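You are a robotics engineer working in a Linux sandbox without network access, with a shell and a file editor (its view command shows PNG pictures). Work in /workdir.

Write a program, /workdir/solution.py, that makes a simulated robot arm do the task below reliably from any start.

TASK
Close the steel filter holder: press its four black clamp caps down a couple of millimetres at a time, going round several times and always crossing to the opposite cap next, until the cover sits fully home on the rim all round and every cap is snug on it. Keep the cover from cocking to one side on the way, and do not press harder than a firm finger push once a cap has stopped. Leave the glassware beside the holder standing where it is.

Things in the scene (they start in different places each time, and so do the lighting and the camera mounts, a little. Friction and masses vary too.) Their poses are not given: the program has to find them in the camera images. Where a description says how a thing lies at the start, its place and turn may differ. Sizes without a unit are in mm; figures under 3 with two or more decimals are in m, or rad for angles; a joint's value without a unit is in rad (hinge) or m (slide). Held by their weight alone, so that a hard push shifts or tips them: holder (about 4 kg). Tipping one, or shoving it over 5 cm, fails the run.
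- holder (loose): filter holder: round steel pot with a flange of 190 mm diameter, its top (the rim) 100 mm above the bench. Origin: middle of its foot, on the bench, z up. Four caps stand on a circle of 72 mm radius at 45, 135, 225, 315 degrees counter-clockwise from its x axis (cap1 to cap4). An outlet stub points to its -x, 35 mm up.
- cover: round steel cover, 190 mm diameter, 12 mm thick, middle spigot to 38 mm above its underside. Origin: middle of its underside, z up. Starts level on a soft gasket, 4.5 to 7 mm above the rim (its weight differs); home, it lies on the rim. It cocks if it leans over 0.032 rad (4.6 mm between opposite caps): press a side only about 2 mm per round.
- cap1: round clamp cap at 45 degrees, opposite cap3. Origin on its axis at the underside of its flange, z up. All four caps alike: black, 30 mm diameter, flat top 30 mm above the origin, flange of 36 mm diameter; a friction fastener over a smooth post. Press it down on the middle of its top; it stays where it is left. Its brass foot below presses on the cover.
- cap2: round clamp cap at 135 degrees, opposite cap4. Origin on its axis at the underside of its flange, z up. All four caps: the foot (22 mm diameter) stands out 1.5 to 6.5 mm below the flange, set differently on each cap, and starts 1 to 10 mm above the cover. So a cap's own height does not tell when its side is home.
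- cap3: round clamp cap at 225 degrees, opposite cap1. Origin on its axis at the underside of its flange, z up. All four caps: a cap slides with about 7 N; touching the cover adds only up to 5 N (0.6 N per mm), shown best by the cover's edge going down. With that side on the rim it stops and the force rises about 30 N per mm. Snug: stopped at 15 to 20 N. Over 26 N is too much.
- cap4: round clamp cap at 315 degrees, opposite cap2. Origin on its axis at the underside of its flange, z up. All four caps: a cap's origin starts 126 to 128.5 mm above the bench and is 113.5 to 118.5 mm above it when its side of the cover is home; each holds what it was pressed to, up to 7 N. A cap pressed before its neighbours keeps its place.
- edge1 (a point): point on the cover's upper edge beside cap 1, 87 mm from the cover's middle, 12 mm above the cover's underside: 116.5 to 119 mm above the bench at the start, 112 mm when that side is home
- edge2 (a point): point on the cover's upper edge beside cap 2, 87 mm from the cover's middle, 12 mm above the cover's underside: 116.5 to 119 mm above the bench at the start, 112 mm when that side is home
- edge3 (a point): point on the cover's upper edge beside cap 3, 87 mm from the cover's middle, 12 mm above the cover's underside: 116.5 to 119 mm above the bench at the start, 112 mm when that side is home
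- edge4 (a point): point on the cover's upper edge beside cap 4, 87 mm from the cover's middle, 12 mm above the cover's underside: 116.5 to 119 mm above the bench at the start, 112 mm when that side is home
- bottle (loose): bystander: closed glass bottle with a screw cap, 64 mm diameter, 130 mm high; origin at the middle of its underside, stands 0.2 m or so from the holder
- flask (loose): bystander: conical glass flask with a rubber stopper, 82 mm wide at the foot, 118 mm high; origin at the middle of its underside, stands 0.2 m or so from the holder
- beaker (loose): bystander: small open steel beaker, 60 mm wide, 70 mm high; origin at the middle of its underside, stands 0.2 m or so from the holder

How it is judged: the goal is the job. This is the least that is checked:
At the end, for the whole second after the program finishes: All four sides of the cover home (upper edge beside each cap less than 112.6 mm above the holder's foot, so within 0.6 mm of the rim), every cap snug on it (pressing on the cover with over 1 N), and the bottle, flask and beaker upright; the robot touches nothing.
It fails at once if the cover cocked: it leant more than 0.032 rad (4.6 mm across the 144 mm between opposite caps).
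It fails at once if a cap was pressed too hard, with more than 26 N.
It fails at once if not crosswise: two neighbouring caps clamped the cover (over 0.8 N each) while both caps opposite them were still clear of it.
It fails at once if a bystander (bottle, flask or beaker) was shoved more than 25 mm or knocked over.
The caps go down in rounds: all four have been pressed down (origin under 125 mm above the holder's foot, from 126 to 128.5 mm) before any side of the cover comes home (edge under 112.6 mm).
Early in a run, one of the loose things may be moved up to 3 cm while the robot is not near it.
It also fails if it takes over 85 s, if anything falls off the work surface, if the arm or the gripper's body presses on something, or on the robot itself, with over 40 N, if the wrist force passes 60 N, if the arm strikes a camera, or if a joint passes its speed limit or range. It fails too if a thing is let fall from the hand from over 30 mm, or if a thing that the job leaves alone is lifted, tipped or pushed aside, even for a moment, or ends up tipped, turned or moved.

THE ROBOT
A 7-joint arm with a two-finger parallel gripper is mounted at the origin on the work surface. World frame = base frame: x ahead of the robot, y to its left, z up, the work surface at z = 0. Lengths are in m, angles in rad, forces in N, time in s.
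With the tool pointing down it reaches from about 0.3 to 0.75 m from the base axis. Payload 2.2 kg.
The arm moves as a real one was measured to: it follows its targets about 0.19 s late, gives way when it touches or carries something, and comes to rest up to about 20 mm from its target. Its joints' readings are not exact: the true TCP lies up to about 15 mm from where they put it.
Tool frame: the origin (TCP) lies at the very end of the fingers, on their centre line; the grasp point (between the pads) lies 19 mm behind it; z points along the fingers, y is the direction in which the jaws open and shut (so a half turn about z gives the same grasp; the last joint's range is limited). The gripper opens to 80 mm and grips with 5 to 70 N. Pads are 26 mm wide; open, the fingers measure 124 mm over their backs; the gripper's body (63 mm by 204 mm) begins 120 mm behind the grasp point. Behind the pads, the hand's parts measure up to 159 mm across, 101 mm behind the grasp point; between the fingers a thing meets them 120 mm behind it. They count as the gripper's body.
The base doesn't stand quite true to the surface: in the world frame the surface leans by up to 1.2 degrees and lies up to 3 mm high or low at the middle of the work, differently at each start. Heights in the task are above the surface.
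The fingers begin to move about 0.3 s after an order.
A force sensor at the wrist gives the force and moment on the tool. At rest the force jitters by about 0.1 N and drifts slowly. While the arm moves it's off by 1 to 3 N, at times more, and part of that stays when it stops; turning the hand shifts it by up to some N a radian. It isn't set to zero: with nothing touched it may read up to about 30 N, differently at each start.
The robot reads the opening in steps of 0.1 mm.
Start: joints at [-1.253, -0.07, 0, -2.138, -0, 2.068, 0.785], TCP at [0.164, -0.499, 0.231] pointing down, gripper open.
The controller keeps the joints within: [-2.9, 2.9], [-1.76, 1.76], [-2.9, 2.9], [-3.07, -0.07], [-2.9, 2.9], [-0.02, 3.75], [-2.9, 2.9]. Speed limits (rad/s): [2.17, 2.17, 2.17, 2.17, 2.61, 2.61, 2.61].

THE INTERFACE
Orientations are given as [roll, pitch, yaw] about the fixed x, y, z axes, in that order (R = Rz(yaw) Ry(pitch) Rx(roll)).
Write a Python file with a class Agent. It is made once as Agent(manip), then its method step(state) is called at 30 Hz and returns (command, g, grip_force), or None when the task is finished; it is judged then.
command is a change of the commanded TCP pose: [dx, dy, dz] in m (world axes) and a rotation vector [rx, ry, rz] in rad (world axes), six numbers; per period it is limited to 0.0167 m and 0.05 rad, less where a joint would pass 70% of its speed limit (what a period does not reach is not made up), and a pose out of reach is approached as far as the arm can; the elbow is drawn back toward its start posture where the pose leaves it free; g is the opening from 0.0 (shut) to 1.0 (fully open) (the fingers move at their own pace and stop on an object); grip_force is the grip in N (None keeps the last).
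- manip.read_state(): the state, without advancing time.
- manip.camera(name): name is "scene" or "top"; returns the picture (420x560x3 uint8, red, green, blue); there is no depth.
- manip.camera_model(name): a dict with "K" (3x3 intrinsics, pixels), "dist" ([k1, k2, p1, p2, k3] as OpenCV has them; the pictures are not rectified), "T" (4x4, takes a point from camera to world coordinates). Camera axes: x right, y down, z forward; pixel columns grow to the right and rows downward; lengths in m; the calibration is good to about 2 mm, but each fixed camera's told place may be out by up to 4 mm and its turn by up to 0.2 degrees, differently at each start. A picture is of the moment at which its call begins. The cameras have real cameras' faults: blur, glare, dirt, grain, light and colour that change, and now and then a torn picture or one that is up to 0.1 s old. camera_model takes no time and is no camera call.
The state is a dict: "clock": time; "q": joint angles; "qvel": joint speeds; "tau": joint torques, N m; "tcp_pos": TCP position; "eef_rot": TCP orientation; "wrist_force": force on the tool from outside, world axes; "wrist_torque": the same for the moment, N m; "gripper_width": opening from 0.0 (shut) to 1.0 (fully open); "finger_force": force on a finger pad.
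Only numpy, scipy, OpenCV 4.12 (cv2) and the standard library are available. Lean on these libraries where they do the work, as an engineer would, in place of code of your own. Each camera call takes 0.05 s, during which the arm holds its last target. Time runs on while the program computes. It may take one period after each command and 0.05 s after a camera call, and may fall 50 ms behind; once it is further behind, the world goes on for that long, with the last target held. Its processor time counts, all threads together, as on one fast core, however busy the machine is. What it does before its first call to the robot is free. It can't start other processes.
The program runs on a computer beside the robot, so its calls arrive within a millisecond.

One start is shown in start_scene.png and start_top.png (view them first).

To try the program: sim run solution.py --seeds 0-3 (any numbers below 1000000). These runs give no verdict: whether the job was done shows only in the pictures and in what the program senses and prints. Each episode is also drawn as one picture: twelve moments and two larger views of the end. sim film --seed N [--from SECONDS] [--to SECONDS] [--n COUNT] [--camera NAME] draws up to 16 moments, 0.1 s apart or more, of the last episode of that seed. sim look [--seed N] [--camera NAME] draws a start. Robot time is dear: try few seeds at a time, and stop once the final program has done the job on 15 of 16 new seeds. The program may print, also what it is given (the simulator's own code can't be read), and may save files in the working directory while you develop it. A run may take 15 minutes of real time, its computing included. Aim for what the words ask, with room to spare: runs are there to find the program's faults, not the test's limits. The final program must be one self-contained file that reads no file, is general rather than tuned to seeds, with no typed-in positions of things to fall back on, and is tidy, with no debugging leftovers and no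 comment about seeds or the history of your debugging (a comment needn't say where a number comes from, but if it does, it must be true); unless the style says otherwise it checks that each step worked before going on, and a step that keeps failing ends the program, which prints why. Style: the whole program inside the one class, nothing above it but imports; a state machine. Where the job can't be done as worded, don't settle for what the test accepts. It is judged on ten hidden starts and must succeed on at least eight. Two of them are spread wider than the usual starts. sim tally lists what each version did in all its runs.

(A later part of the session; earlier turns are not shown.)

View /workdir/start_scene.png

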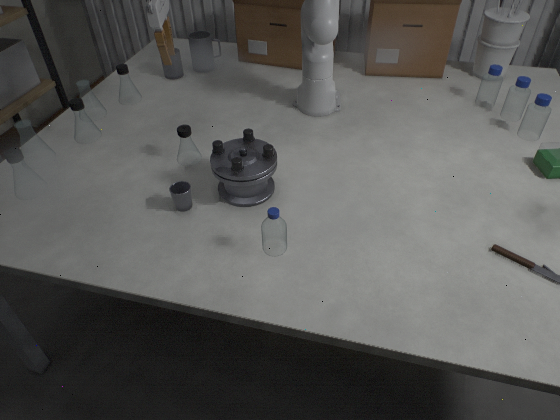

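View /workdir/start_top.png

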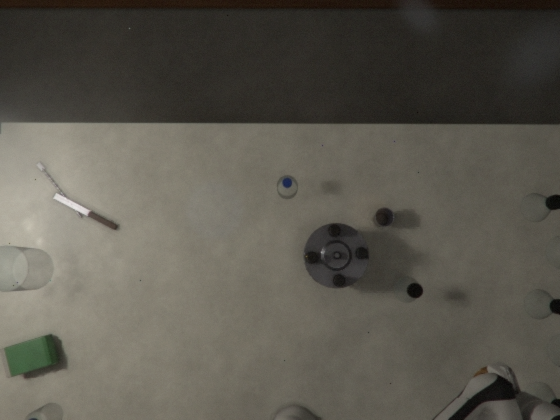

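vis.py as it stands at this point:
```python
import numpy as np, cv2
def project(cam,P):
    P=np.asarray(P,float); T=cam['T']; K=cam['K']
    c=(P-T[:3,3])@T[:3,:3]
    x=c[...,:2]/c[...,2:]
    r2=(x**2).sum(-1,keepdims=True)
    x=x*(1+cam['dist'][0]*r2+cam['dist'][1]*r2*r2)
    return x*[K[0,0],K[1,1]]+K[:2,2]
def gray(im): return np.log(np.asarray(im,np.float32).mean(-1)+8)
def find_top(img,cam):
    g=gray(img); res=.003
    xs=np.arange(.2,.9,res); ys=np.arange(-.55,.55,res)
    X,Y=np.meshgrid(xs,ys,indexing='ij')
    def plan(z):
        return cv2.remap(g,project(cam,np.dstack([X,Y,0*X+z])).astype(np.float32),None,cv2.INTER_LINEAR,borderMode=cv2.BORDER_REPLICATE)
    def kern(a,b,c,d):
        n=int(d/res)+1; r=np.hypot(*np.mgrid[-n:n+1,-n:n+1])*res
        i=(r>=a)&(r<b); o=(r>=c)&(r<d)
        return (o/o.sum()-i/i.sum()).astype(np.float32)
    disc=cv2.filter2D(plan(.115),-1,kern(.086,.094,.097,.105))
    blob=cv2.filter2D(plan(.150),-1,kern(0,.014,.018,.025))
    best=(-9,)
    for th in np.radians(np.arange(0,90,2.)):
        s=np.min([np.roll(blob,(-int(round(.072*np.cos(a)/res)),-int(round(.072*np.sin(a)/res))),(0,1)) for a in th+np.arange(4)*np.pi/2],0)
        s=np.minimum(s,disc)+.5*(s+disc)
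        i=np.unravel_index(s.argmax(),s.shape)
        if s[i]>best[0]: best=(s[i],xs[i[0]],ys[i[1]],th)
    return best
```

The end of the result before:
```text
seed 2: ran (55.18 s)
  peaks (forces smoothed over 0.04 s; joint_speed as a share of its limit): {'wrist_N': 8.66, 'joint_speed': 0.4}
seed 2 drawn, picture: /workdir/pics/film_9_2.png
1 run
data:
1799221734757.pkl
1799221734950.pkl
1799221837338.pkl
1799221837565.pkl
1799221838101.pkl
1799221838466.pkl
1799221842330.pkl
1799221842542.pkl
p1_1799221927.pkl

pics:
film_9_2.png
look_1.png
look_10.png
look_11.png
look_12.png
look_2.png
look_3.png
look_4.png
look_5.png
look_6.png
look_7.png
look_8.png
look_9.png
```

```bash
cd /workdir; cat > plot.py <<'E'
import numpy as np,cv2
COL=[(200,0,0),(0,140,0),(0,0,220),(0,150,200),(150,0,150),(90,90,90),(180,180,0),(0,0,0)]
def panel(series,w=1700,h=300,title='',xl=None,yl=None,dots=False):
    im=np.full((h,w,3),255,np.uint8)
    X=np.concatenate([s[0] for s in series]);Y=np.concatenate([s[1] for s in series])
    x0,x1=xl or (X.min(),X.max()); m=(X>=x0)&(X<=x1); y0,y1=yl or (np.nanmin(Y[m]),np.nanmax(Y[m])+1e-9)
    fx=lambda x:50+(x-x0)/(x1-x0)*(w-60); fy=lambda y:h-20-(y-y0)/(y1-y0)*(h-35)
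    def ticks(a,b,n):
        s=10**np.floor(np.log10((b-a)/n)); s*=[k for k in(1,2,5,10) if (b-a)/(s*k)<=n][0]; return np.arange(np.ceil(a/s),np.floor(b/s)+1)*s
    for t in ticks(x0,x1,w//60): cv2.line(im,(int(fx(t)),0),(int(fx(t)),h-20),(225,)*3); cv2.putText(im,'%g'%round(t,5),(int(fx(t))-8,h-5),0,.4,(0,0,0))
    for t in ticks(y0,y1,h//25): cv2.line(im,(50,int(fy(t))),(w,int(fy(t))),(225,)*3); cv2.putText(im,'%g'%round(t,5),(2,int(fy(t))+4),0,.4,(0,0,0))
    for i,(x,y) in enumerate(series):
        p=np.clip(np.c_[fx(np.asarray(x)),fy(np.asarray(y))],-1e4,1e4).astype(np.int32)
        if dots:
            for q in p: cv2.circle(im,tuple(map(int,q)),2,COL[i%8],-1)
        else: cv2.polylines(im,[p],False,COL[i%8],1,cv2.LINE_AA)
    cv2.putText(im,title,(60,12),0,.5,(0,0,0)); return im
E
cat > t2.py <<'E'
from plot import *; from vis import *
import pickle,glob,sys
d=pickle.load(open(sorted(glob.glob('data/p*.pkl'),key=lambda s:s[-14:])[-1],'rb')); L=d['log']
A=lambda k:np.array([l[k] for l in L]); t=A('clock');p=A('tcp_pos')*1e3;c=A('cmd')*1e3;f=A('wrist_force');f=f-f[0]
xl=(float(sys.argv[1]),float(sys.argv[2]))
cv2.imwrite('m.png',np.vstack([panel([(t,p[:,2]),(t,c[:,2])],title='z',xl=xl,yl=(140,200),h=400),panel([(t,(p-c)[:,i]) for i in range(3)],title='err',xl=xl,yl=(-20,20),h=400),panel([(t,f[:,i]) for i in range(3)],title='f',xl=xl,h=400),panel([(t,np.degrees((A('eef_rot')[:,i]+1.57)%np.pi-1.57)) for i in range(3)],title='rot',xl=xl,yl=(-3,3))]))
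o=[]
for cn,tag,st,im in d['pics'][5::3]:
    cam=d['cams'][cn];b=d['b'];u=project(cam,[b[1],b[2],.16]).astype(int)
    im=cv2.resize(im[u[1]-70:u[1]+50,u[0]-55:u[0]+55],None,fx=3,fy=3,interpolation=cv2.INTER_CUBIC)
    cv2.circle(im,tuple(((project(cam,st['tcp_pos'])-u+[55.5,70.5])*3).astype(int)),2,(255,0,0),-1);o.append(im)
o+=[o[0]*0]*(-len(o)%5)
cv2.imwrite('z.png',np.vstack([np.hstack(o[i:i+5]) for i in range(0,len(o),5)])[...,::-1])
E
python3 t2.py 0 30
```

View /workdir/m.png

View /workdir/z.png

View /workdir/pics/film_9_2.png

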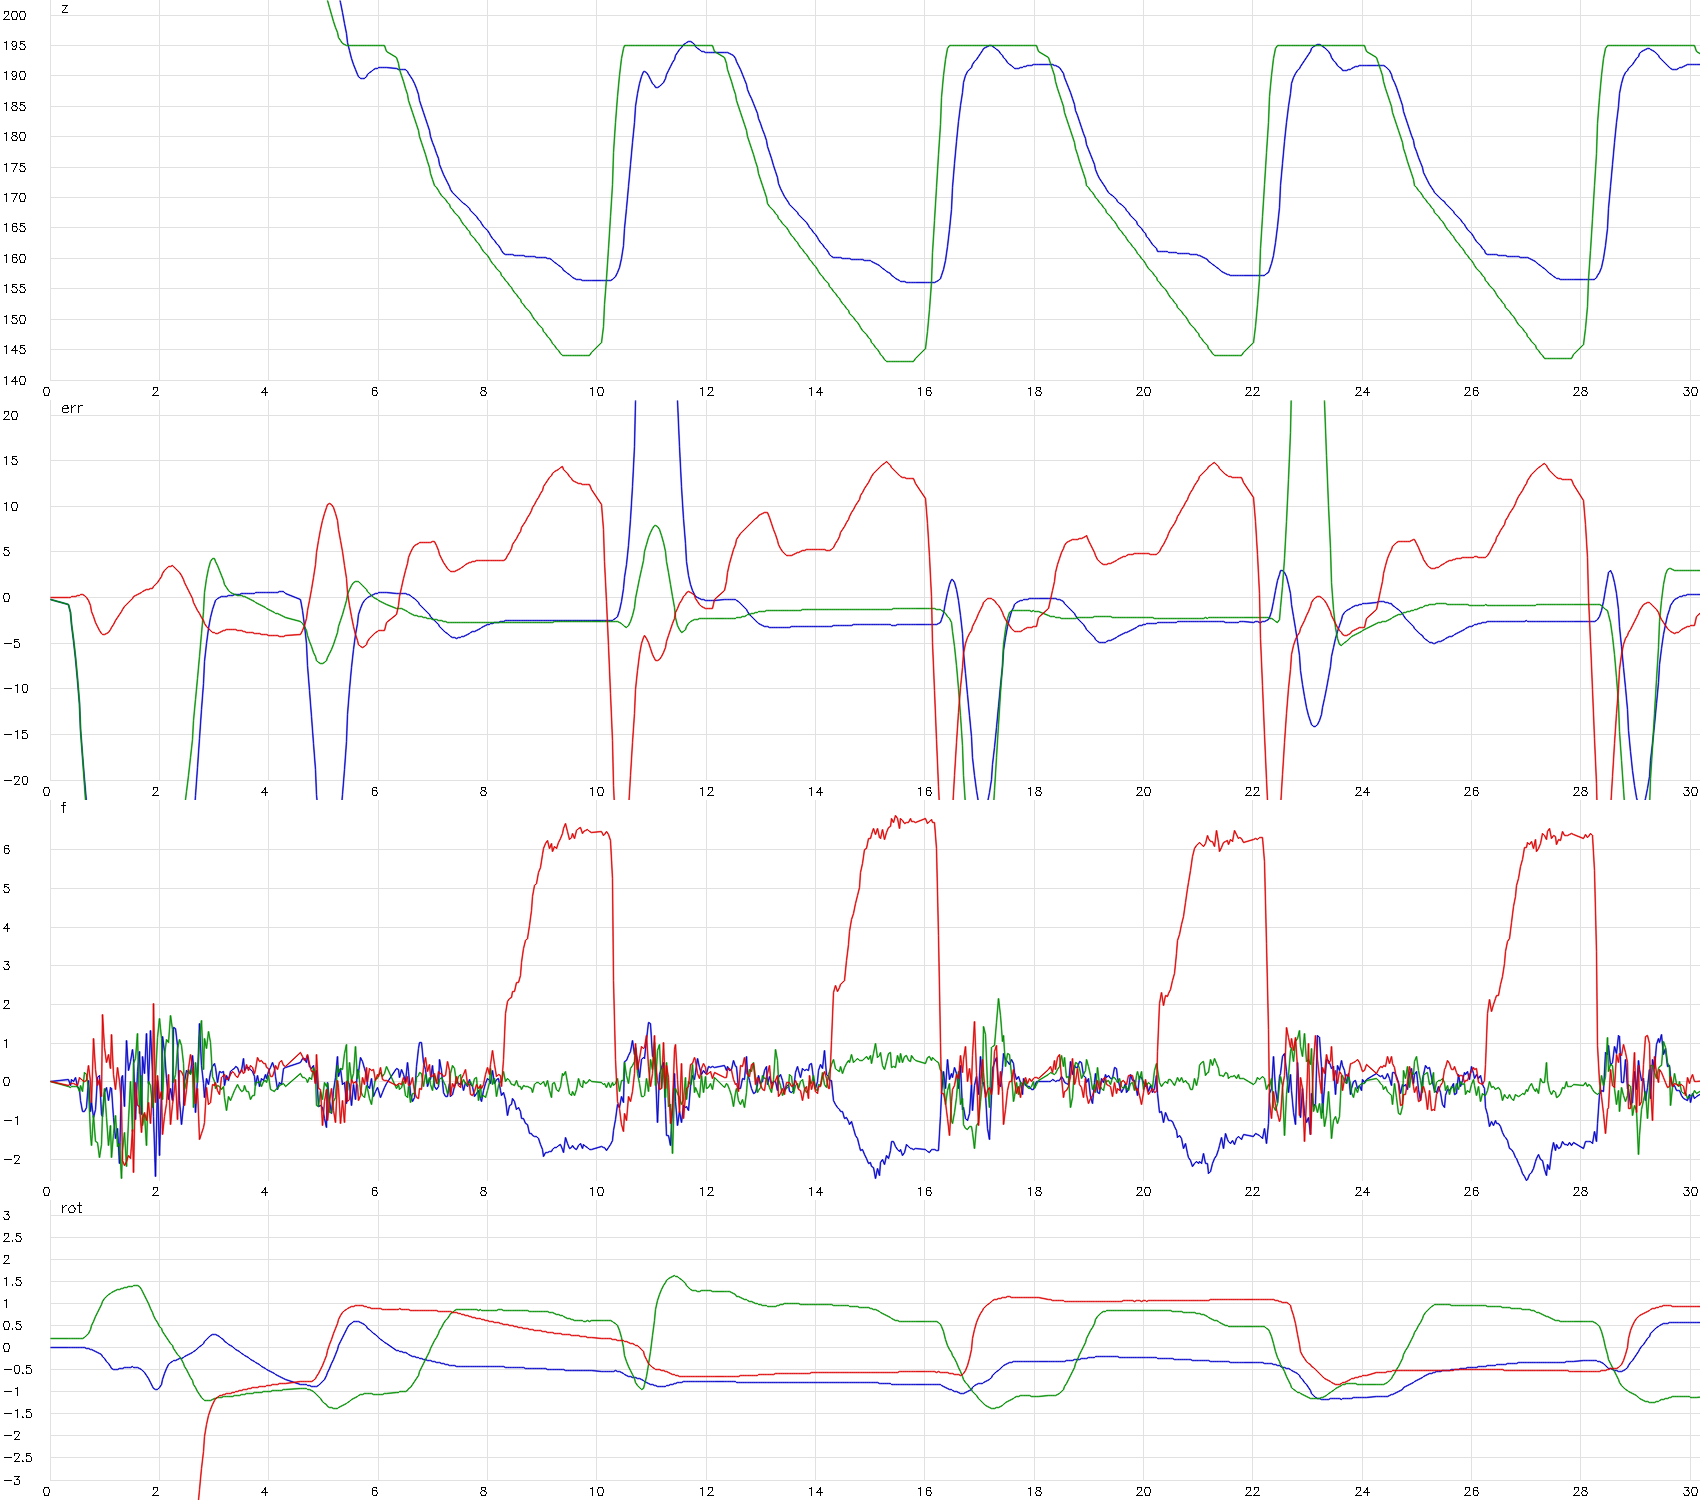

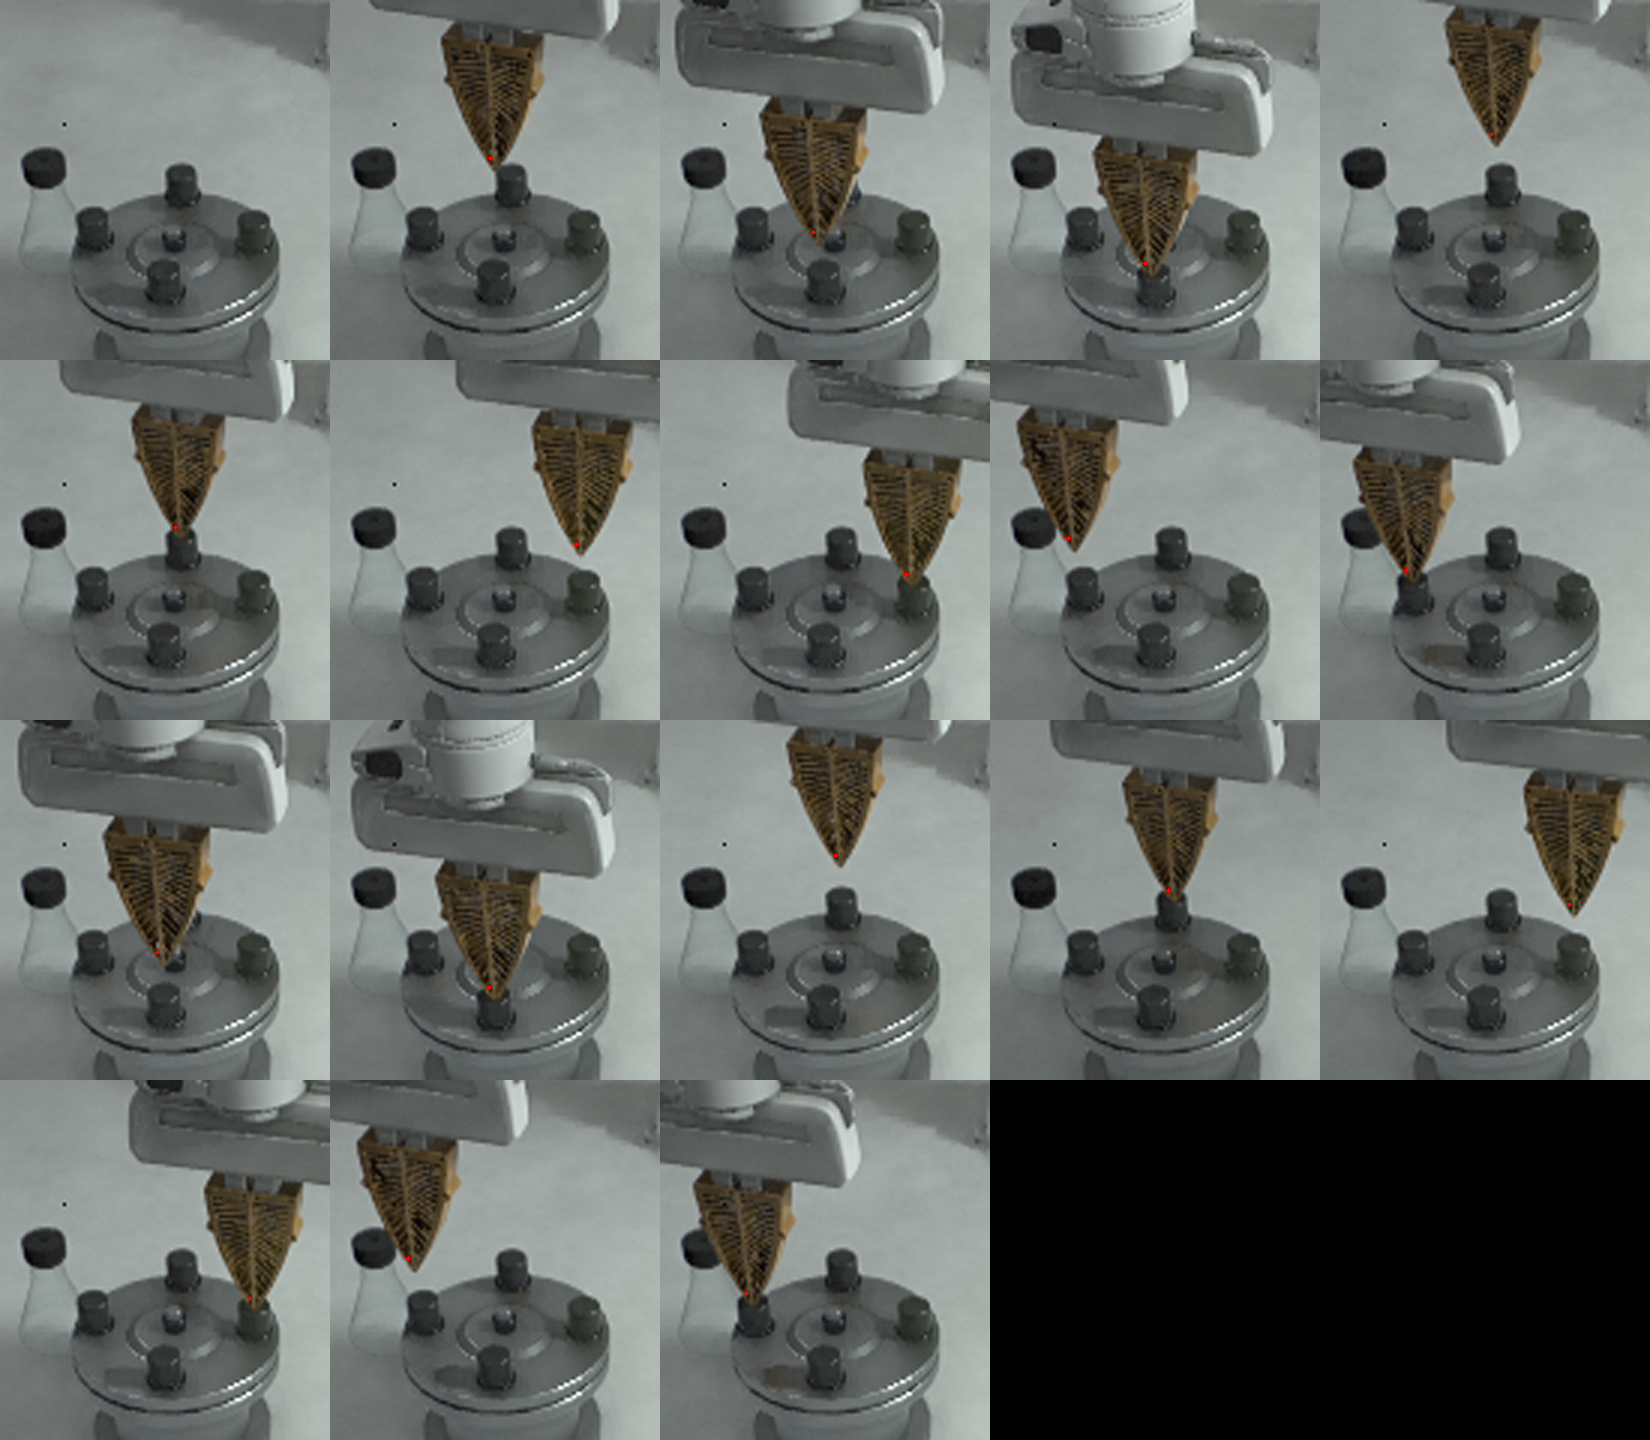

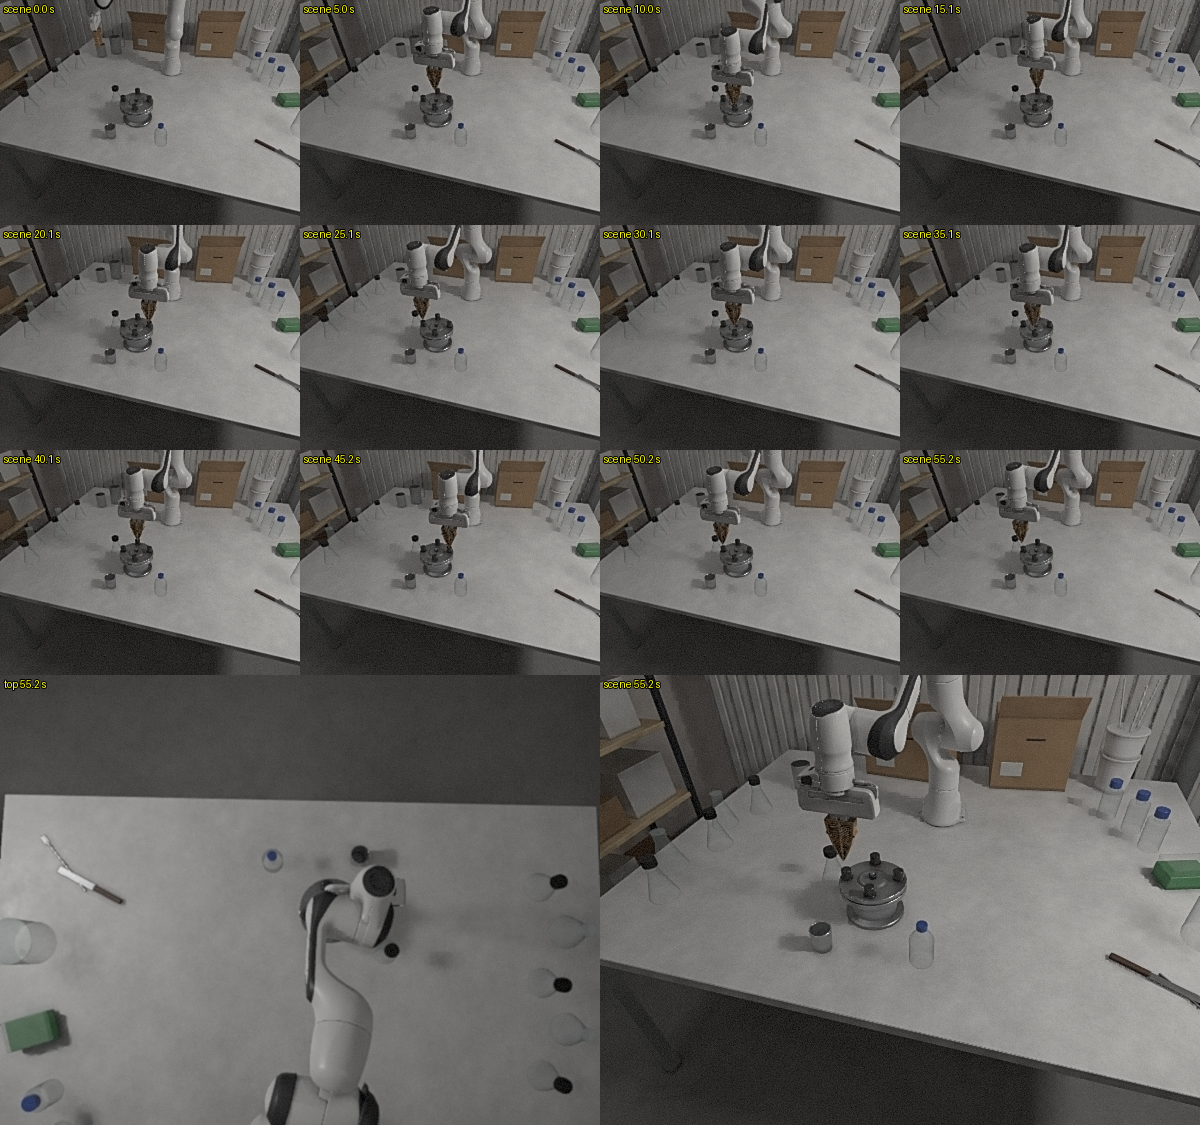

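```bash
cd /workdir; cat > t3.py <<'E'
from plot import *; from vis import *
import pickle,glob,sys
d=pickle.load(open(sorted(glob.glob('data/p1*.pkl'))[0],'rb')); L=d['log']
A=lambda k:np.array([l[k] for l in L]); t=A('clock');p=A('tcp_pos')*1e3;c=A('cmd')*1e3;f=A('wrist_force');f=f-f[0];tag=A('tag')
m=np.isin(tag,['down','hold']); e=np.flatnonzero(np.diff(m.astype(int)))+1
S=[(-p[a:b+6,2],f[a:b+6,2]) for a,b in zip(e[::2],e[1::2])]
o=[panel([S[k],S[k+4]],xl=(-165,-150),w=850,h=400,dots=True,yl=(-1,9)) for k in range(4)]
cv2.imwrite('m.png',np.vstack([np.hstack(o[:2]),np.hstack(o[2:]),panel([(t,A('tau')[:,i]-A('tau')[200,i]) for i in (1,3,5)],xl=(5,18),h=400)]))
P=[x for x in d['pics'] if x[0]=='scene'];b=d['b'];u=project(d['cams']['scene'],[b[1],b[2],.12]).astype(int)
I=[np.mean([x[3] for x in P[i:i+3]],0)[u[1]-35:u[1]+45,u[0]-45:u[0]+45] for i in range(0,len(P),3)]
G=[gray(i) for i in I]
o=[cv2.resize(np.clip(128+300*(g-G[1]-np.median(g-G[1])),0,255).astype(np.uint8),None,fx=4,fy=4,interpolation=cv2.INTER_NEAREST) for g in G[:1]+G[3::2]+G[-2:-1]]
cv2.imwrite('z.png',np.vstack([np.hstack(o[:5]),np.hstack(o[5:10])]))
print([np.std(gray(P[i][3])-gray(P[i+1][3])) for i in range(0,12)])
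print([cv2.phaseCorrelate(gray(P[0][3])[:100,380:],gray(x[3])[:100,380:])[0] for x in P[::6]])
E
python3 t3.py
```

View /workdir/m.png

View /workdir/z.png

```text
[np.float32(0.033140097), np.float32(0.028566632), np.float32(0.12750423), np.float32(0.02953527), np.float32(0.033306904), np.float32(0.11778505), np.float32(0.034253146), np.float32(0.029973228), np.float32(0.11226652), np.float32(0.027564254), np.float32(0.032822408), np.float32(0.13982171)]
[(1.39081635097682e-10, -1.779909553079051e-11), (-0.017136836149802548, 0.002552220012837836), (-0.025812062983177952, 0.005708273684746246), (-0.008962485643834839, 0.002997290383362383), (-0.015582731478545497, -0.009863002028737355), (-0.003309032736297013, 0.007226966705651705), (-0.02180009571229391, 0.0006626913249832), (-0.008320152171734208, 0.014097769066268029), (-0.00620730692033078, -0.014915762474956296)]
```

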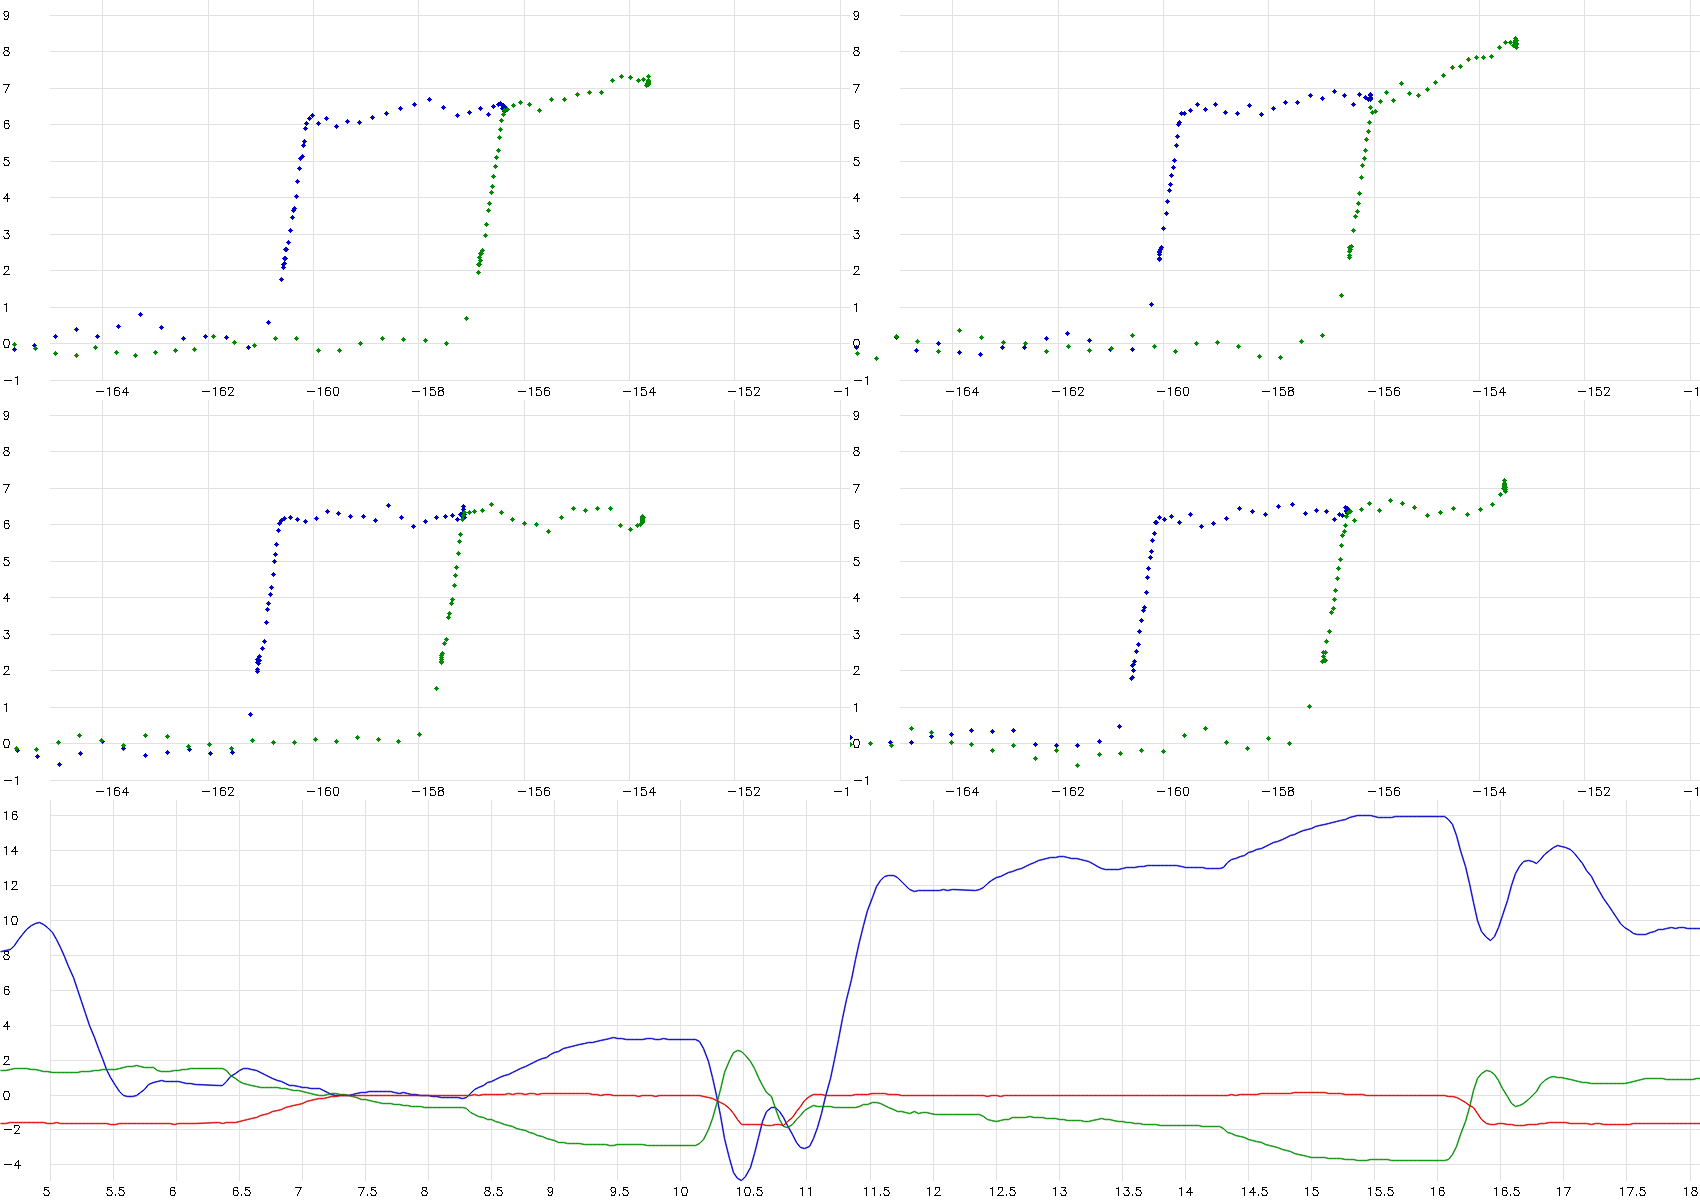

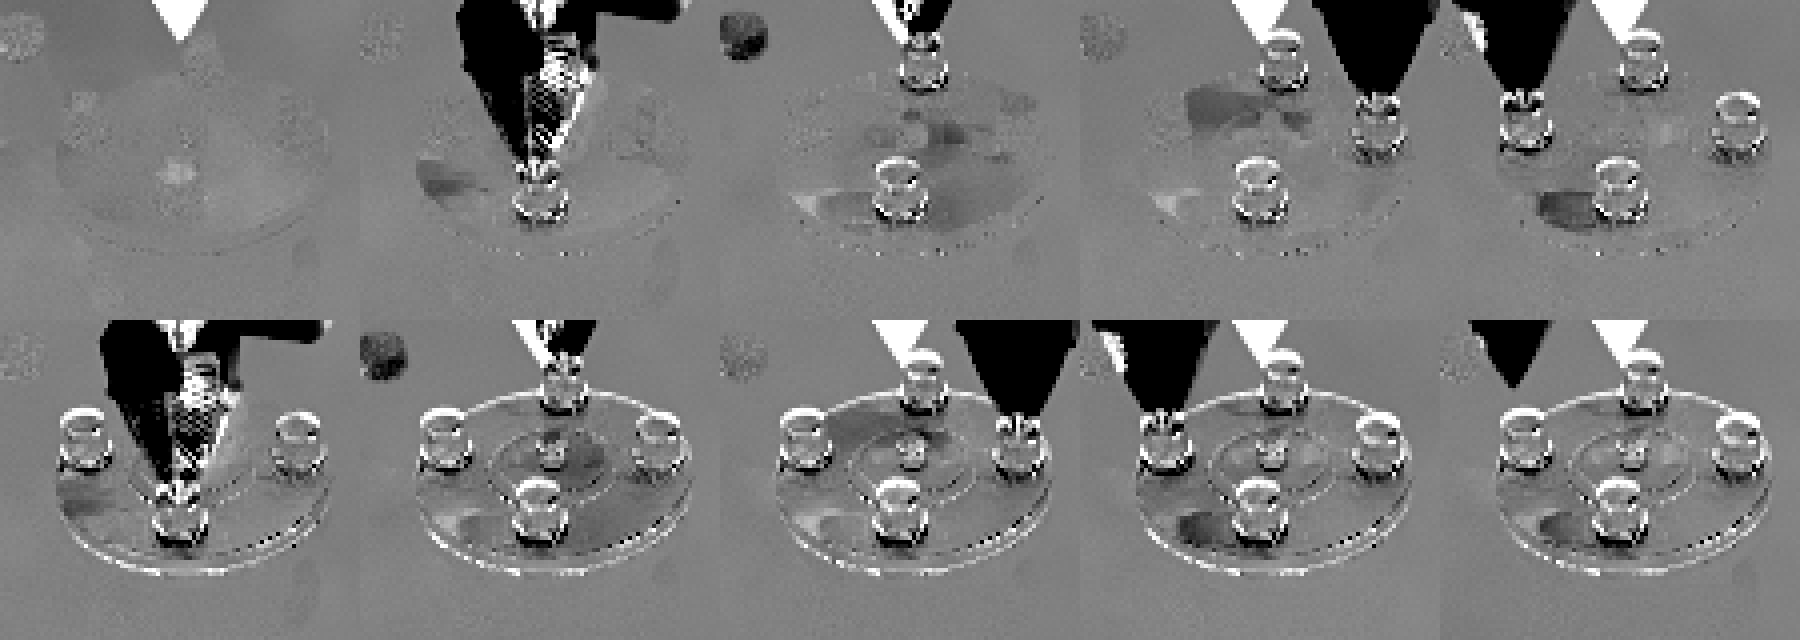

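```bash
cd /workdir; cat >> vis.py <<'E'
from scipy.optimize import minimize
from scipy.ndimage import map_coordinates
def capxy(pose):
    a=pose[2]+np.array([0,2,1,3])*np.pi/2
    return pose[:2]+.072*np.c_[np.cos(a),np.sin(a)]
def outline(cam,pose):
    # points and points a little outside
    far=np.arctan2(*(pose[:2]-cam['T'][:2,3])[::-1])
    def arc(c,r,z,a):
        n=np.c_[np.cos(far+a),np.sin(far+a),0*a]
        p=np.r_[c,0]+r*n+np.outer(z+0*a,[0,0,1]); return p,n
    parts=[arc(pose[:2],.095,.1165,np.linspace(-1.6,1.6,40))]
    for c in capxy(pose):
        parts+=[arc(c,.015,.157,np.linspace(-1.3,1.3,9))]+[arc(c,.015,np.linspace(.138,.155,6),np.full(6,s*np.pi/2)) for s in(-1,1)]
    P,N=map(np.vstack,zip(*parts))
    u=project(cam,P); t=project(cam,P+.001*np.cross([0,0,1],N))-u
    n=project(cam,P+.001*N)-u
    m=np.c_[t[:,1],-t[:,0]]; m*=np.sign((m*n).sum(1))[:,None]
    side=np.abs(N[:,:2]@[np.cos(far),np.sin(far)])<1e-6
    m[side]=n[side]
    return u,m/np.linalg.norm(m,axis=1)[:,None]
def fit_scene(img,cam,pose):
    g=cv2.GaussianBlur(gray(img),(0,0),.7)
    gx=cv2.Sobel(g,-1,1,0,ksize=1)/2; gy=cv2.Sobel(g,-1,0,1,ksize=1)/2
    s=1/(np.hypot(gx,gy)+.12); gx*=s; gy*=s
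    def score(p,sh=np.zeros((1,2))):
        u,n=outline(cam,p); m=(u[None]+sh[:,None]).astype(np.float32)
        return (cv2.remap(gx,m,None,cv2.INTER_CUBIC)*n[:,0]+cv2.remap(gy,m,None,cv2.INTER_CUBIC)*n[:,1]).mean(1)
    sh=np.mgrid[-18:19,-14:15].reshape(2,-1).T
    ths=np.radians(np.arange(-15,16,2.5))
    S=np.array([score(pose+[0,0,t],sh) for t in ths]); i,j=np.unravel_index(S.argmax(),S.shape)
    p0=np.r_[back(cam,project(cam,[*pose[:2],.14])+sh[j],.14)[:2],pose[2]+ths[i]]
    sc=np.array([.002,.002,.02])
    r=minimize(lambda v:-score(p0+v*sc)[0],np.zeros(3),method='Nelder-Mead',options=dict(initial_simplex=np.vstack([np.zeros(3),np.eye(3)]),xatol=.05,fatol=1e-3))
    return p0+r.x*sc,-r.fun
def back(cam,u,z):
    u=np.asarray(u,float)
    x=cv2.undistortPoints(u.reshape(-1,1,2),cam['K'],cam['dist']).reshape(-1,2)
    d=np.c_[x,np.ones(len(x))]@cam['T'][:3,:3].T; o=cam['T'][:3,3]
    return (o+d*((z-o[2])/d[:,2])[:,None]).reshape(*u.shape[:-1],3)
class Tracker:
    def __init__(s,img,cam,pose,s1=.7,s2=2.0,rmax=.099):
        s.cam=cam;s.s1=s1;s.s2=s2
        u=project(cam,[*pose[:2],.117]).astype(int); s.o=u-[60,50]
        s.ref=s.prep(img); H,W=s.ref.shape
        U=np.dstack(np.meshgrid(np.arange(W),np.arange(H)))
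        P=back(cam,U+s.o,.117); rel=P[...,:2]-pose[:2]
        m=(np.hypot(*rel.transpose(2,0,1))<rmax).astype(np.uint8)
        m=cv2.dilate(m,np.ones((3,1),np.uint8))
        a=np.linspace(0,6.28,16)
        for c in capxy(pose):
            pts=np.vstack([np.c_[c[0]+.023*np.cos(a),c[1]+.023*np.sin(a),0*a+z] for z in(.110,.160)])
            cv2.fillConvexPoly(m,cv2.convexHull(np.round(project(cam,pts)-s.o).astype(np.int32)),0)
        m=m>0; s.m=m
        s.u=U[m].astype(np.float32); P=P[m]
        s.down=project(cam,P-[0,0,.001])-project(cam,P)
        ax=(capxy(pose)[[0,2]]-pose[:2])/.072**2
        s.B=np.c_[np.ones(len(P)),rel[m]@ax.T]
        gx=cv2.Sobel(s.ref,-1,1,0,ksize=1)/2; gy=cv2.Sobel(s.ref,-1,0,1,ksize=1)/2
        s.gd=gx[m]*s.down[:,0]+gy[m]*s.down[:,1]; s.r=s.ref[m]; s.x=np.zeros(3)
    def prep(s,img):
        g=gray(img[s.o[1]:s.o[1]+100,s.o[0]:s.o[0]+120])
        return cv2.GaussianBlur(g,(0,0),s.s1)-cv2.GaussianBlur(g,(0,0),s.s2)
    def __call__(s,img,tip):
        g=s.prep(img); cam=s.cam
        side=np.cross(tip-cam['T'][:3,3],[0,0,1]); side/=np.linalg.norm(side)
        poly=[tip+side*w*k+[0,0,z] for w,z in((.018,-.018),(.045,.04),(.06,.14)) for k in(-1,1)]
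        m=np.ones(g.shape,np.uint8); cv2.fillConvexPoly(m,cv2.convexHull(np.round(project(cam,np.array(poly))-s.o).astype(np.int32)),0)
        ok=m[s.m]>0; J=s.B*s.gd[:,None]; x=s.x.copy()
        for it in range(8):
            uv=(s.u+s.down*(s.B@x)[:,None]).astype(np.float32)
            r=cv2.remap(g,uv[None],None,cv2.INTER_CUBIC)[0]-s.r
            sc=1.48*np.median(np.abs(r[ok]))
            w=ok/(1+(r/(2.5*np.hypot(sc,.3*s.gd)))**2)
            x-=np.linalg.solve(J.T@(J*w[:,None]),J.T@(w*r))
        s.x=x; s.res=r;s.w=w
        return x[0]+np.array([x[1],-x[1],x[2],-x[2]]),sc
E
cat > t4.py <<'E'
from vis import *
import pickle,glob,time
np.set_printoptions(precision=2,suppress=True,linewidth=150)
rows=[]
for f in sorted(glob.glob('data/1*.pkl')):
    d=pickle.load(open(f,'rb')); cam=d['scene_m']
    b=np.array(find_top(np.median(d['top'],0),d['top_m'])[1:]); t=time.time()
    im=np.median(d['scene'][:3],0)
    p,sc=fit_scene(im,cam,b);print((p-b)*[1e3,1e3,57],sc,time.time()-t)
    T=Tracker(im,cam,p)
    for i in(3,4): t=time.time();print('   ',*T(d['scene'][i],np.array([0,0,.5])),time.time()-t)
    u=project(cam,[*p[:2],.12]).astype(int)
    im=cv2.resize(np.clip(im/np.percentile(im,99)*255,0,255).astype(np.uint8)[u[1]-45:u[1]+45,u[0]-45:u[0]+45],None,fx=5,fy=5,interpolation=cv2.INTER_CUBIC)
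    for q in (outline(cam,p)[0]-u+45.5)*5: cv2.circle(im,tuple(q.astype(int)),1,(255,0,0),-1)
    rows.append(im)
cv2.imwrite('z.png',np.vstack([np.hstack(rows[:4]),np.hstack(rows[4:8])])[...,::-1])
d=pickle.load(open(sorted(glob.glob('data/p1*.pkl'))[0],'rb'));cam=d['cams']['scene']
P=[x for x in d['pics'] if x[0]=='scene'];im=np.median([x[3] for x in P[:3]],0)
p,_=fit_scene(im,cam,np.array(d['b'][1:]));T=Tracker(im,cam,p)
for x in P[3:]: print(x[1],*T(x[3],x[2]['tcp_pos']))
E
python3 t4.py
```

View /workdir/z.png

```text
[-12.77  -8.9    6.28] 0.6122477274247858 0.12486124038696289
    [-0.08 -0.02  0.01 -0.11] 0.015437841 0.0016145706176757812
    [-0.05 -0.06 -0.03 -0.08] 0.013975444 0.0014491081237792969
[11.99 -5.35  1.04] 0.573451936212886 0.10180544853210449
    [-0.02 -0.   -0.03  0.  ] 0.004635515 0.0018930435180664062
    [0.01 0.04 0.05 0.  ] 0.0048144152 0.001331329345703125
[ 8.47  6.54 -0.79] 0.5831746602945751 0.10523700714111328
    [-0.   -0.01  0.   -0.02] 0.0035116577 0.0016257762908935547
    [0.02 0.02 0.04 0.01] 0.003573761 0.0014247894287109375
[-1.94 -0.84 -0.64] 0.5981512551877094 0.1208653450012207
    [ 0.   -0.01  0.04 -0.04] 0.0046969955 0.0022182464599609375
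    [ 0.   -0.02  0.01 -0.04] 0.0044844914 0.002323627471923828
[ 3.32 -0.4  -1.65] 0.635615667234662 0.10238075256347656
    [0.03 0.03 0.04 0.02] 0.016160546 0.0015323162078857422
    [0.09 0.17 0.09 0.18] 0.01431014 0.0013210773468017578
[4.16 6.99 0.45] 0.6264404421652195 0.09101629257202148
    [-0.    0.05 -0.01  0.05] 0.0040550614 0.0015265941619873047
    [-0.03  0.02  0.02 -0.03] 0.0039774324 0.001352071762084961
[ 0.17  2.61 -1.02] 0.6314376364367024 0.10355710983276367
    [-0.03  0.01 -0.01 -0.01] 0.008076601 0.001332998275756836
    [ 0.01 -0.02 -0.01  0.  ] 0.008208218 0.0012345314025878906
[-2.26  4.72 -1.37] 0.6162695306691421 0.09340906143188477
    [ 0.01  0.01  0.04 -0.02] 0.0052004433 0.0016074180603027344
    [ 0.04 -0.04  0.01 -0.02] 0.005386753 0.001382589340209961
mid [-0.01  0.06  0.05  0.  ] 0.005002977
mid [ 0.01  0.03  0.05 -0.01] 0.005043421
mid [0.01 0.05 0.05 0.01] 0.00481048
hover [-0.06  0.06  0.01 -0.01] 0.0047262004
hover [-0.04  0.13  0.03  0.06] 0.004950619
hover [-0.04  0.13  0.03  0.07] 0.005217381
press [-0.04  0.08  0.01  0.04] 0.007380409
press [-0.01  0.1   0.03  0.07] 0.0071555194
press [-0.02  0.06  0.02  0.02] 0.0073190117
hover [ 0.04  0.1   0.14 -0.  ] 0.007403389
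hover [ 0.    0.04  0.08 -0.04] 0.007310728
hover [ 0.02  0.08  0.1  -0.01] 0.007771364
press [0.05 0.18 0.2  0.03] 0.011388739
press [0.03 0.18 0.19 0.02] 0.011437748
press [0.04 0.2  0.19 0.05] 0.010937097
hover [-0.03  0.14  0.11 -0.  ] 0.007671485
hover [-0.03  0.13  0.11 -0.01] 0.00808321
hover [-0.02  0.14  0.12 -0.01] 0.008301726
press [-0.01  0.17  0.15  0.02] 0.010347958
press [-0.01  0.15  0.15 -0.02] 0.010766449
press [-0.01  0.17  0.14  0.03] 0.010758157
hover [0.06 0.05 0.05 0.06] 0.0076155597
hover [0.05 0.09 0.04 0.1 ] 0.007288666
hover [ 0.01  0.07 -0.03  0.11] 0.007251705
press [0.07 0.07 0.04 0.11] 0.00771986
press [0.05 0.09 0.01 0.13] 0.008322642
press [0.05 0.07 0.01 0.11] 0.0072482415
hover [-0.07  0.02  0.01 -0.06] 0.0074100494
hover [-0.06  0.05  0.04 -0.04] 0.007775612
hover [-0.05  0.06  0.    0.01] 0.007632351
press [0.56 0.31 0.4  0.46] 0.016184585
press [0.58 0.29 0.43 0.44] 0.015355818
press [0.57 0.29 0.42 0.43] 0.016279766
hover [0.63 0.31 0.58 0.36] 0.012940473
hover [0.62 0.29 0.55 0.35] 0.012847226
hover [0.62 0.29 0.55 0.36] 0.013541993
press [0.73 2.59 1.74 1.59] 0.016145246
press [0.75 2.57 1.71 1.61] 0.015595789
press [0.75 2.59 1.74 1.6 ] 0.015390389
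hover [0.64 2.53 1.59 1.58] 0.01459391
hover [0.66 2.52 1.6  1.58] 0.014177376
hover [0.65 2.48 1.59 1.54] 0.013993865
press [0.69 2.57 1.86 1.4 ] 0.017473716
press [0.68 2.56 1.84 1.41] 0.017194021
press [0.69 2.57 1.86 1.4 ] 0.017784301
hover [0.75 2.49 1.65 1.58] 0.012902953
hover [0.75 2.46 1.65 1.56] 0.013575688
hover [0.75 2.5  1.67 1.59] 0.013504275
press [0.92 2.63 1.62 1.94] 0.014711088
press [0.92 2.63 1.63 1.91] 0.014220436
press [0.92 2.63 1.58 1.97] 0.014444392
```

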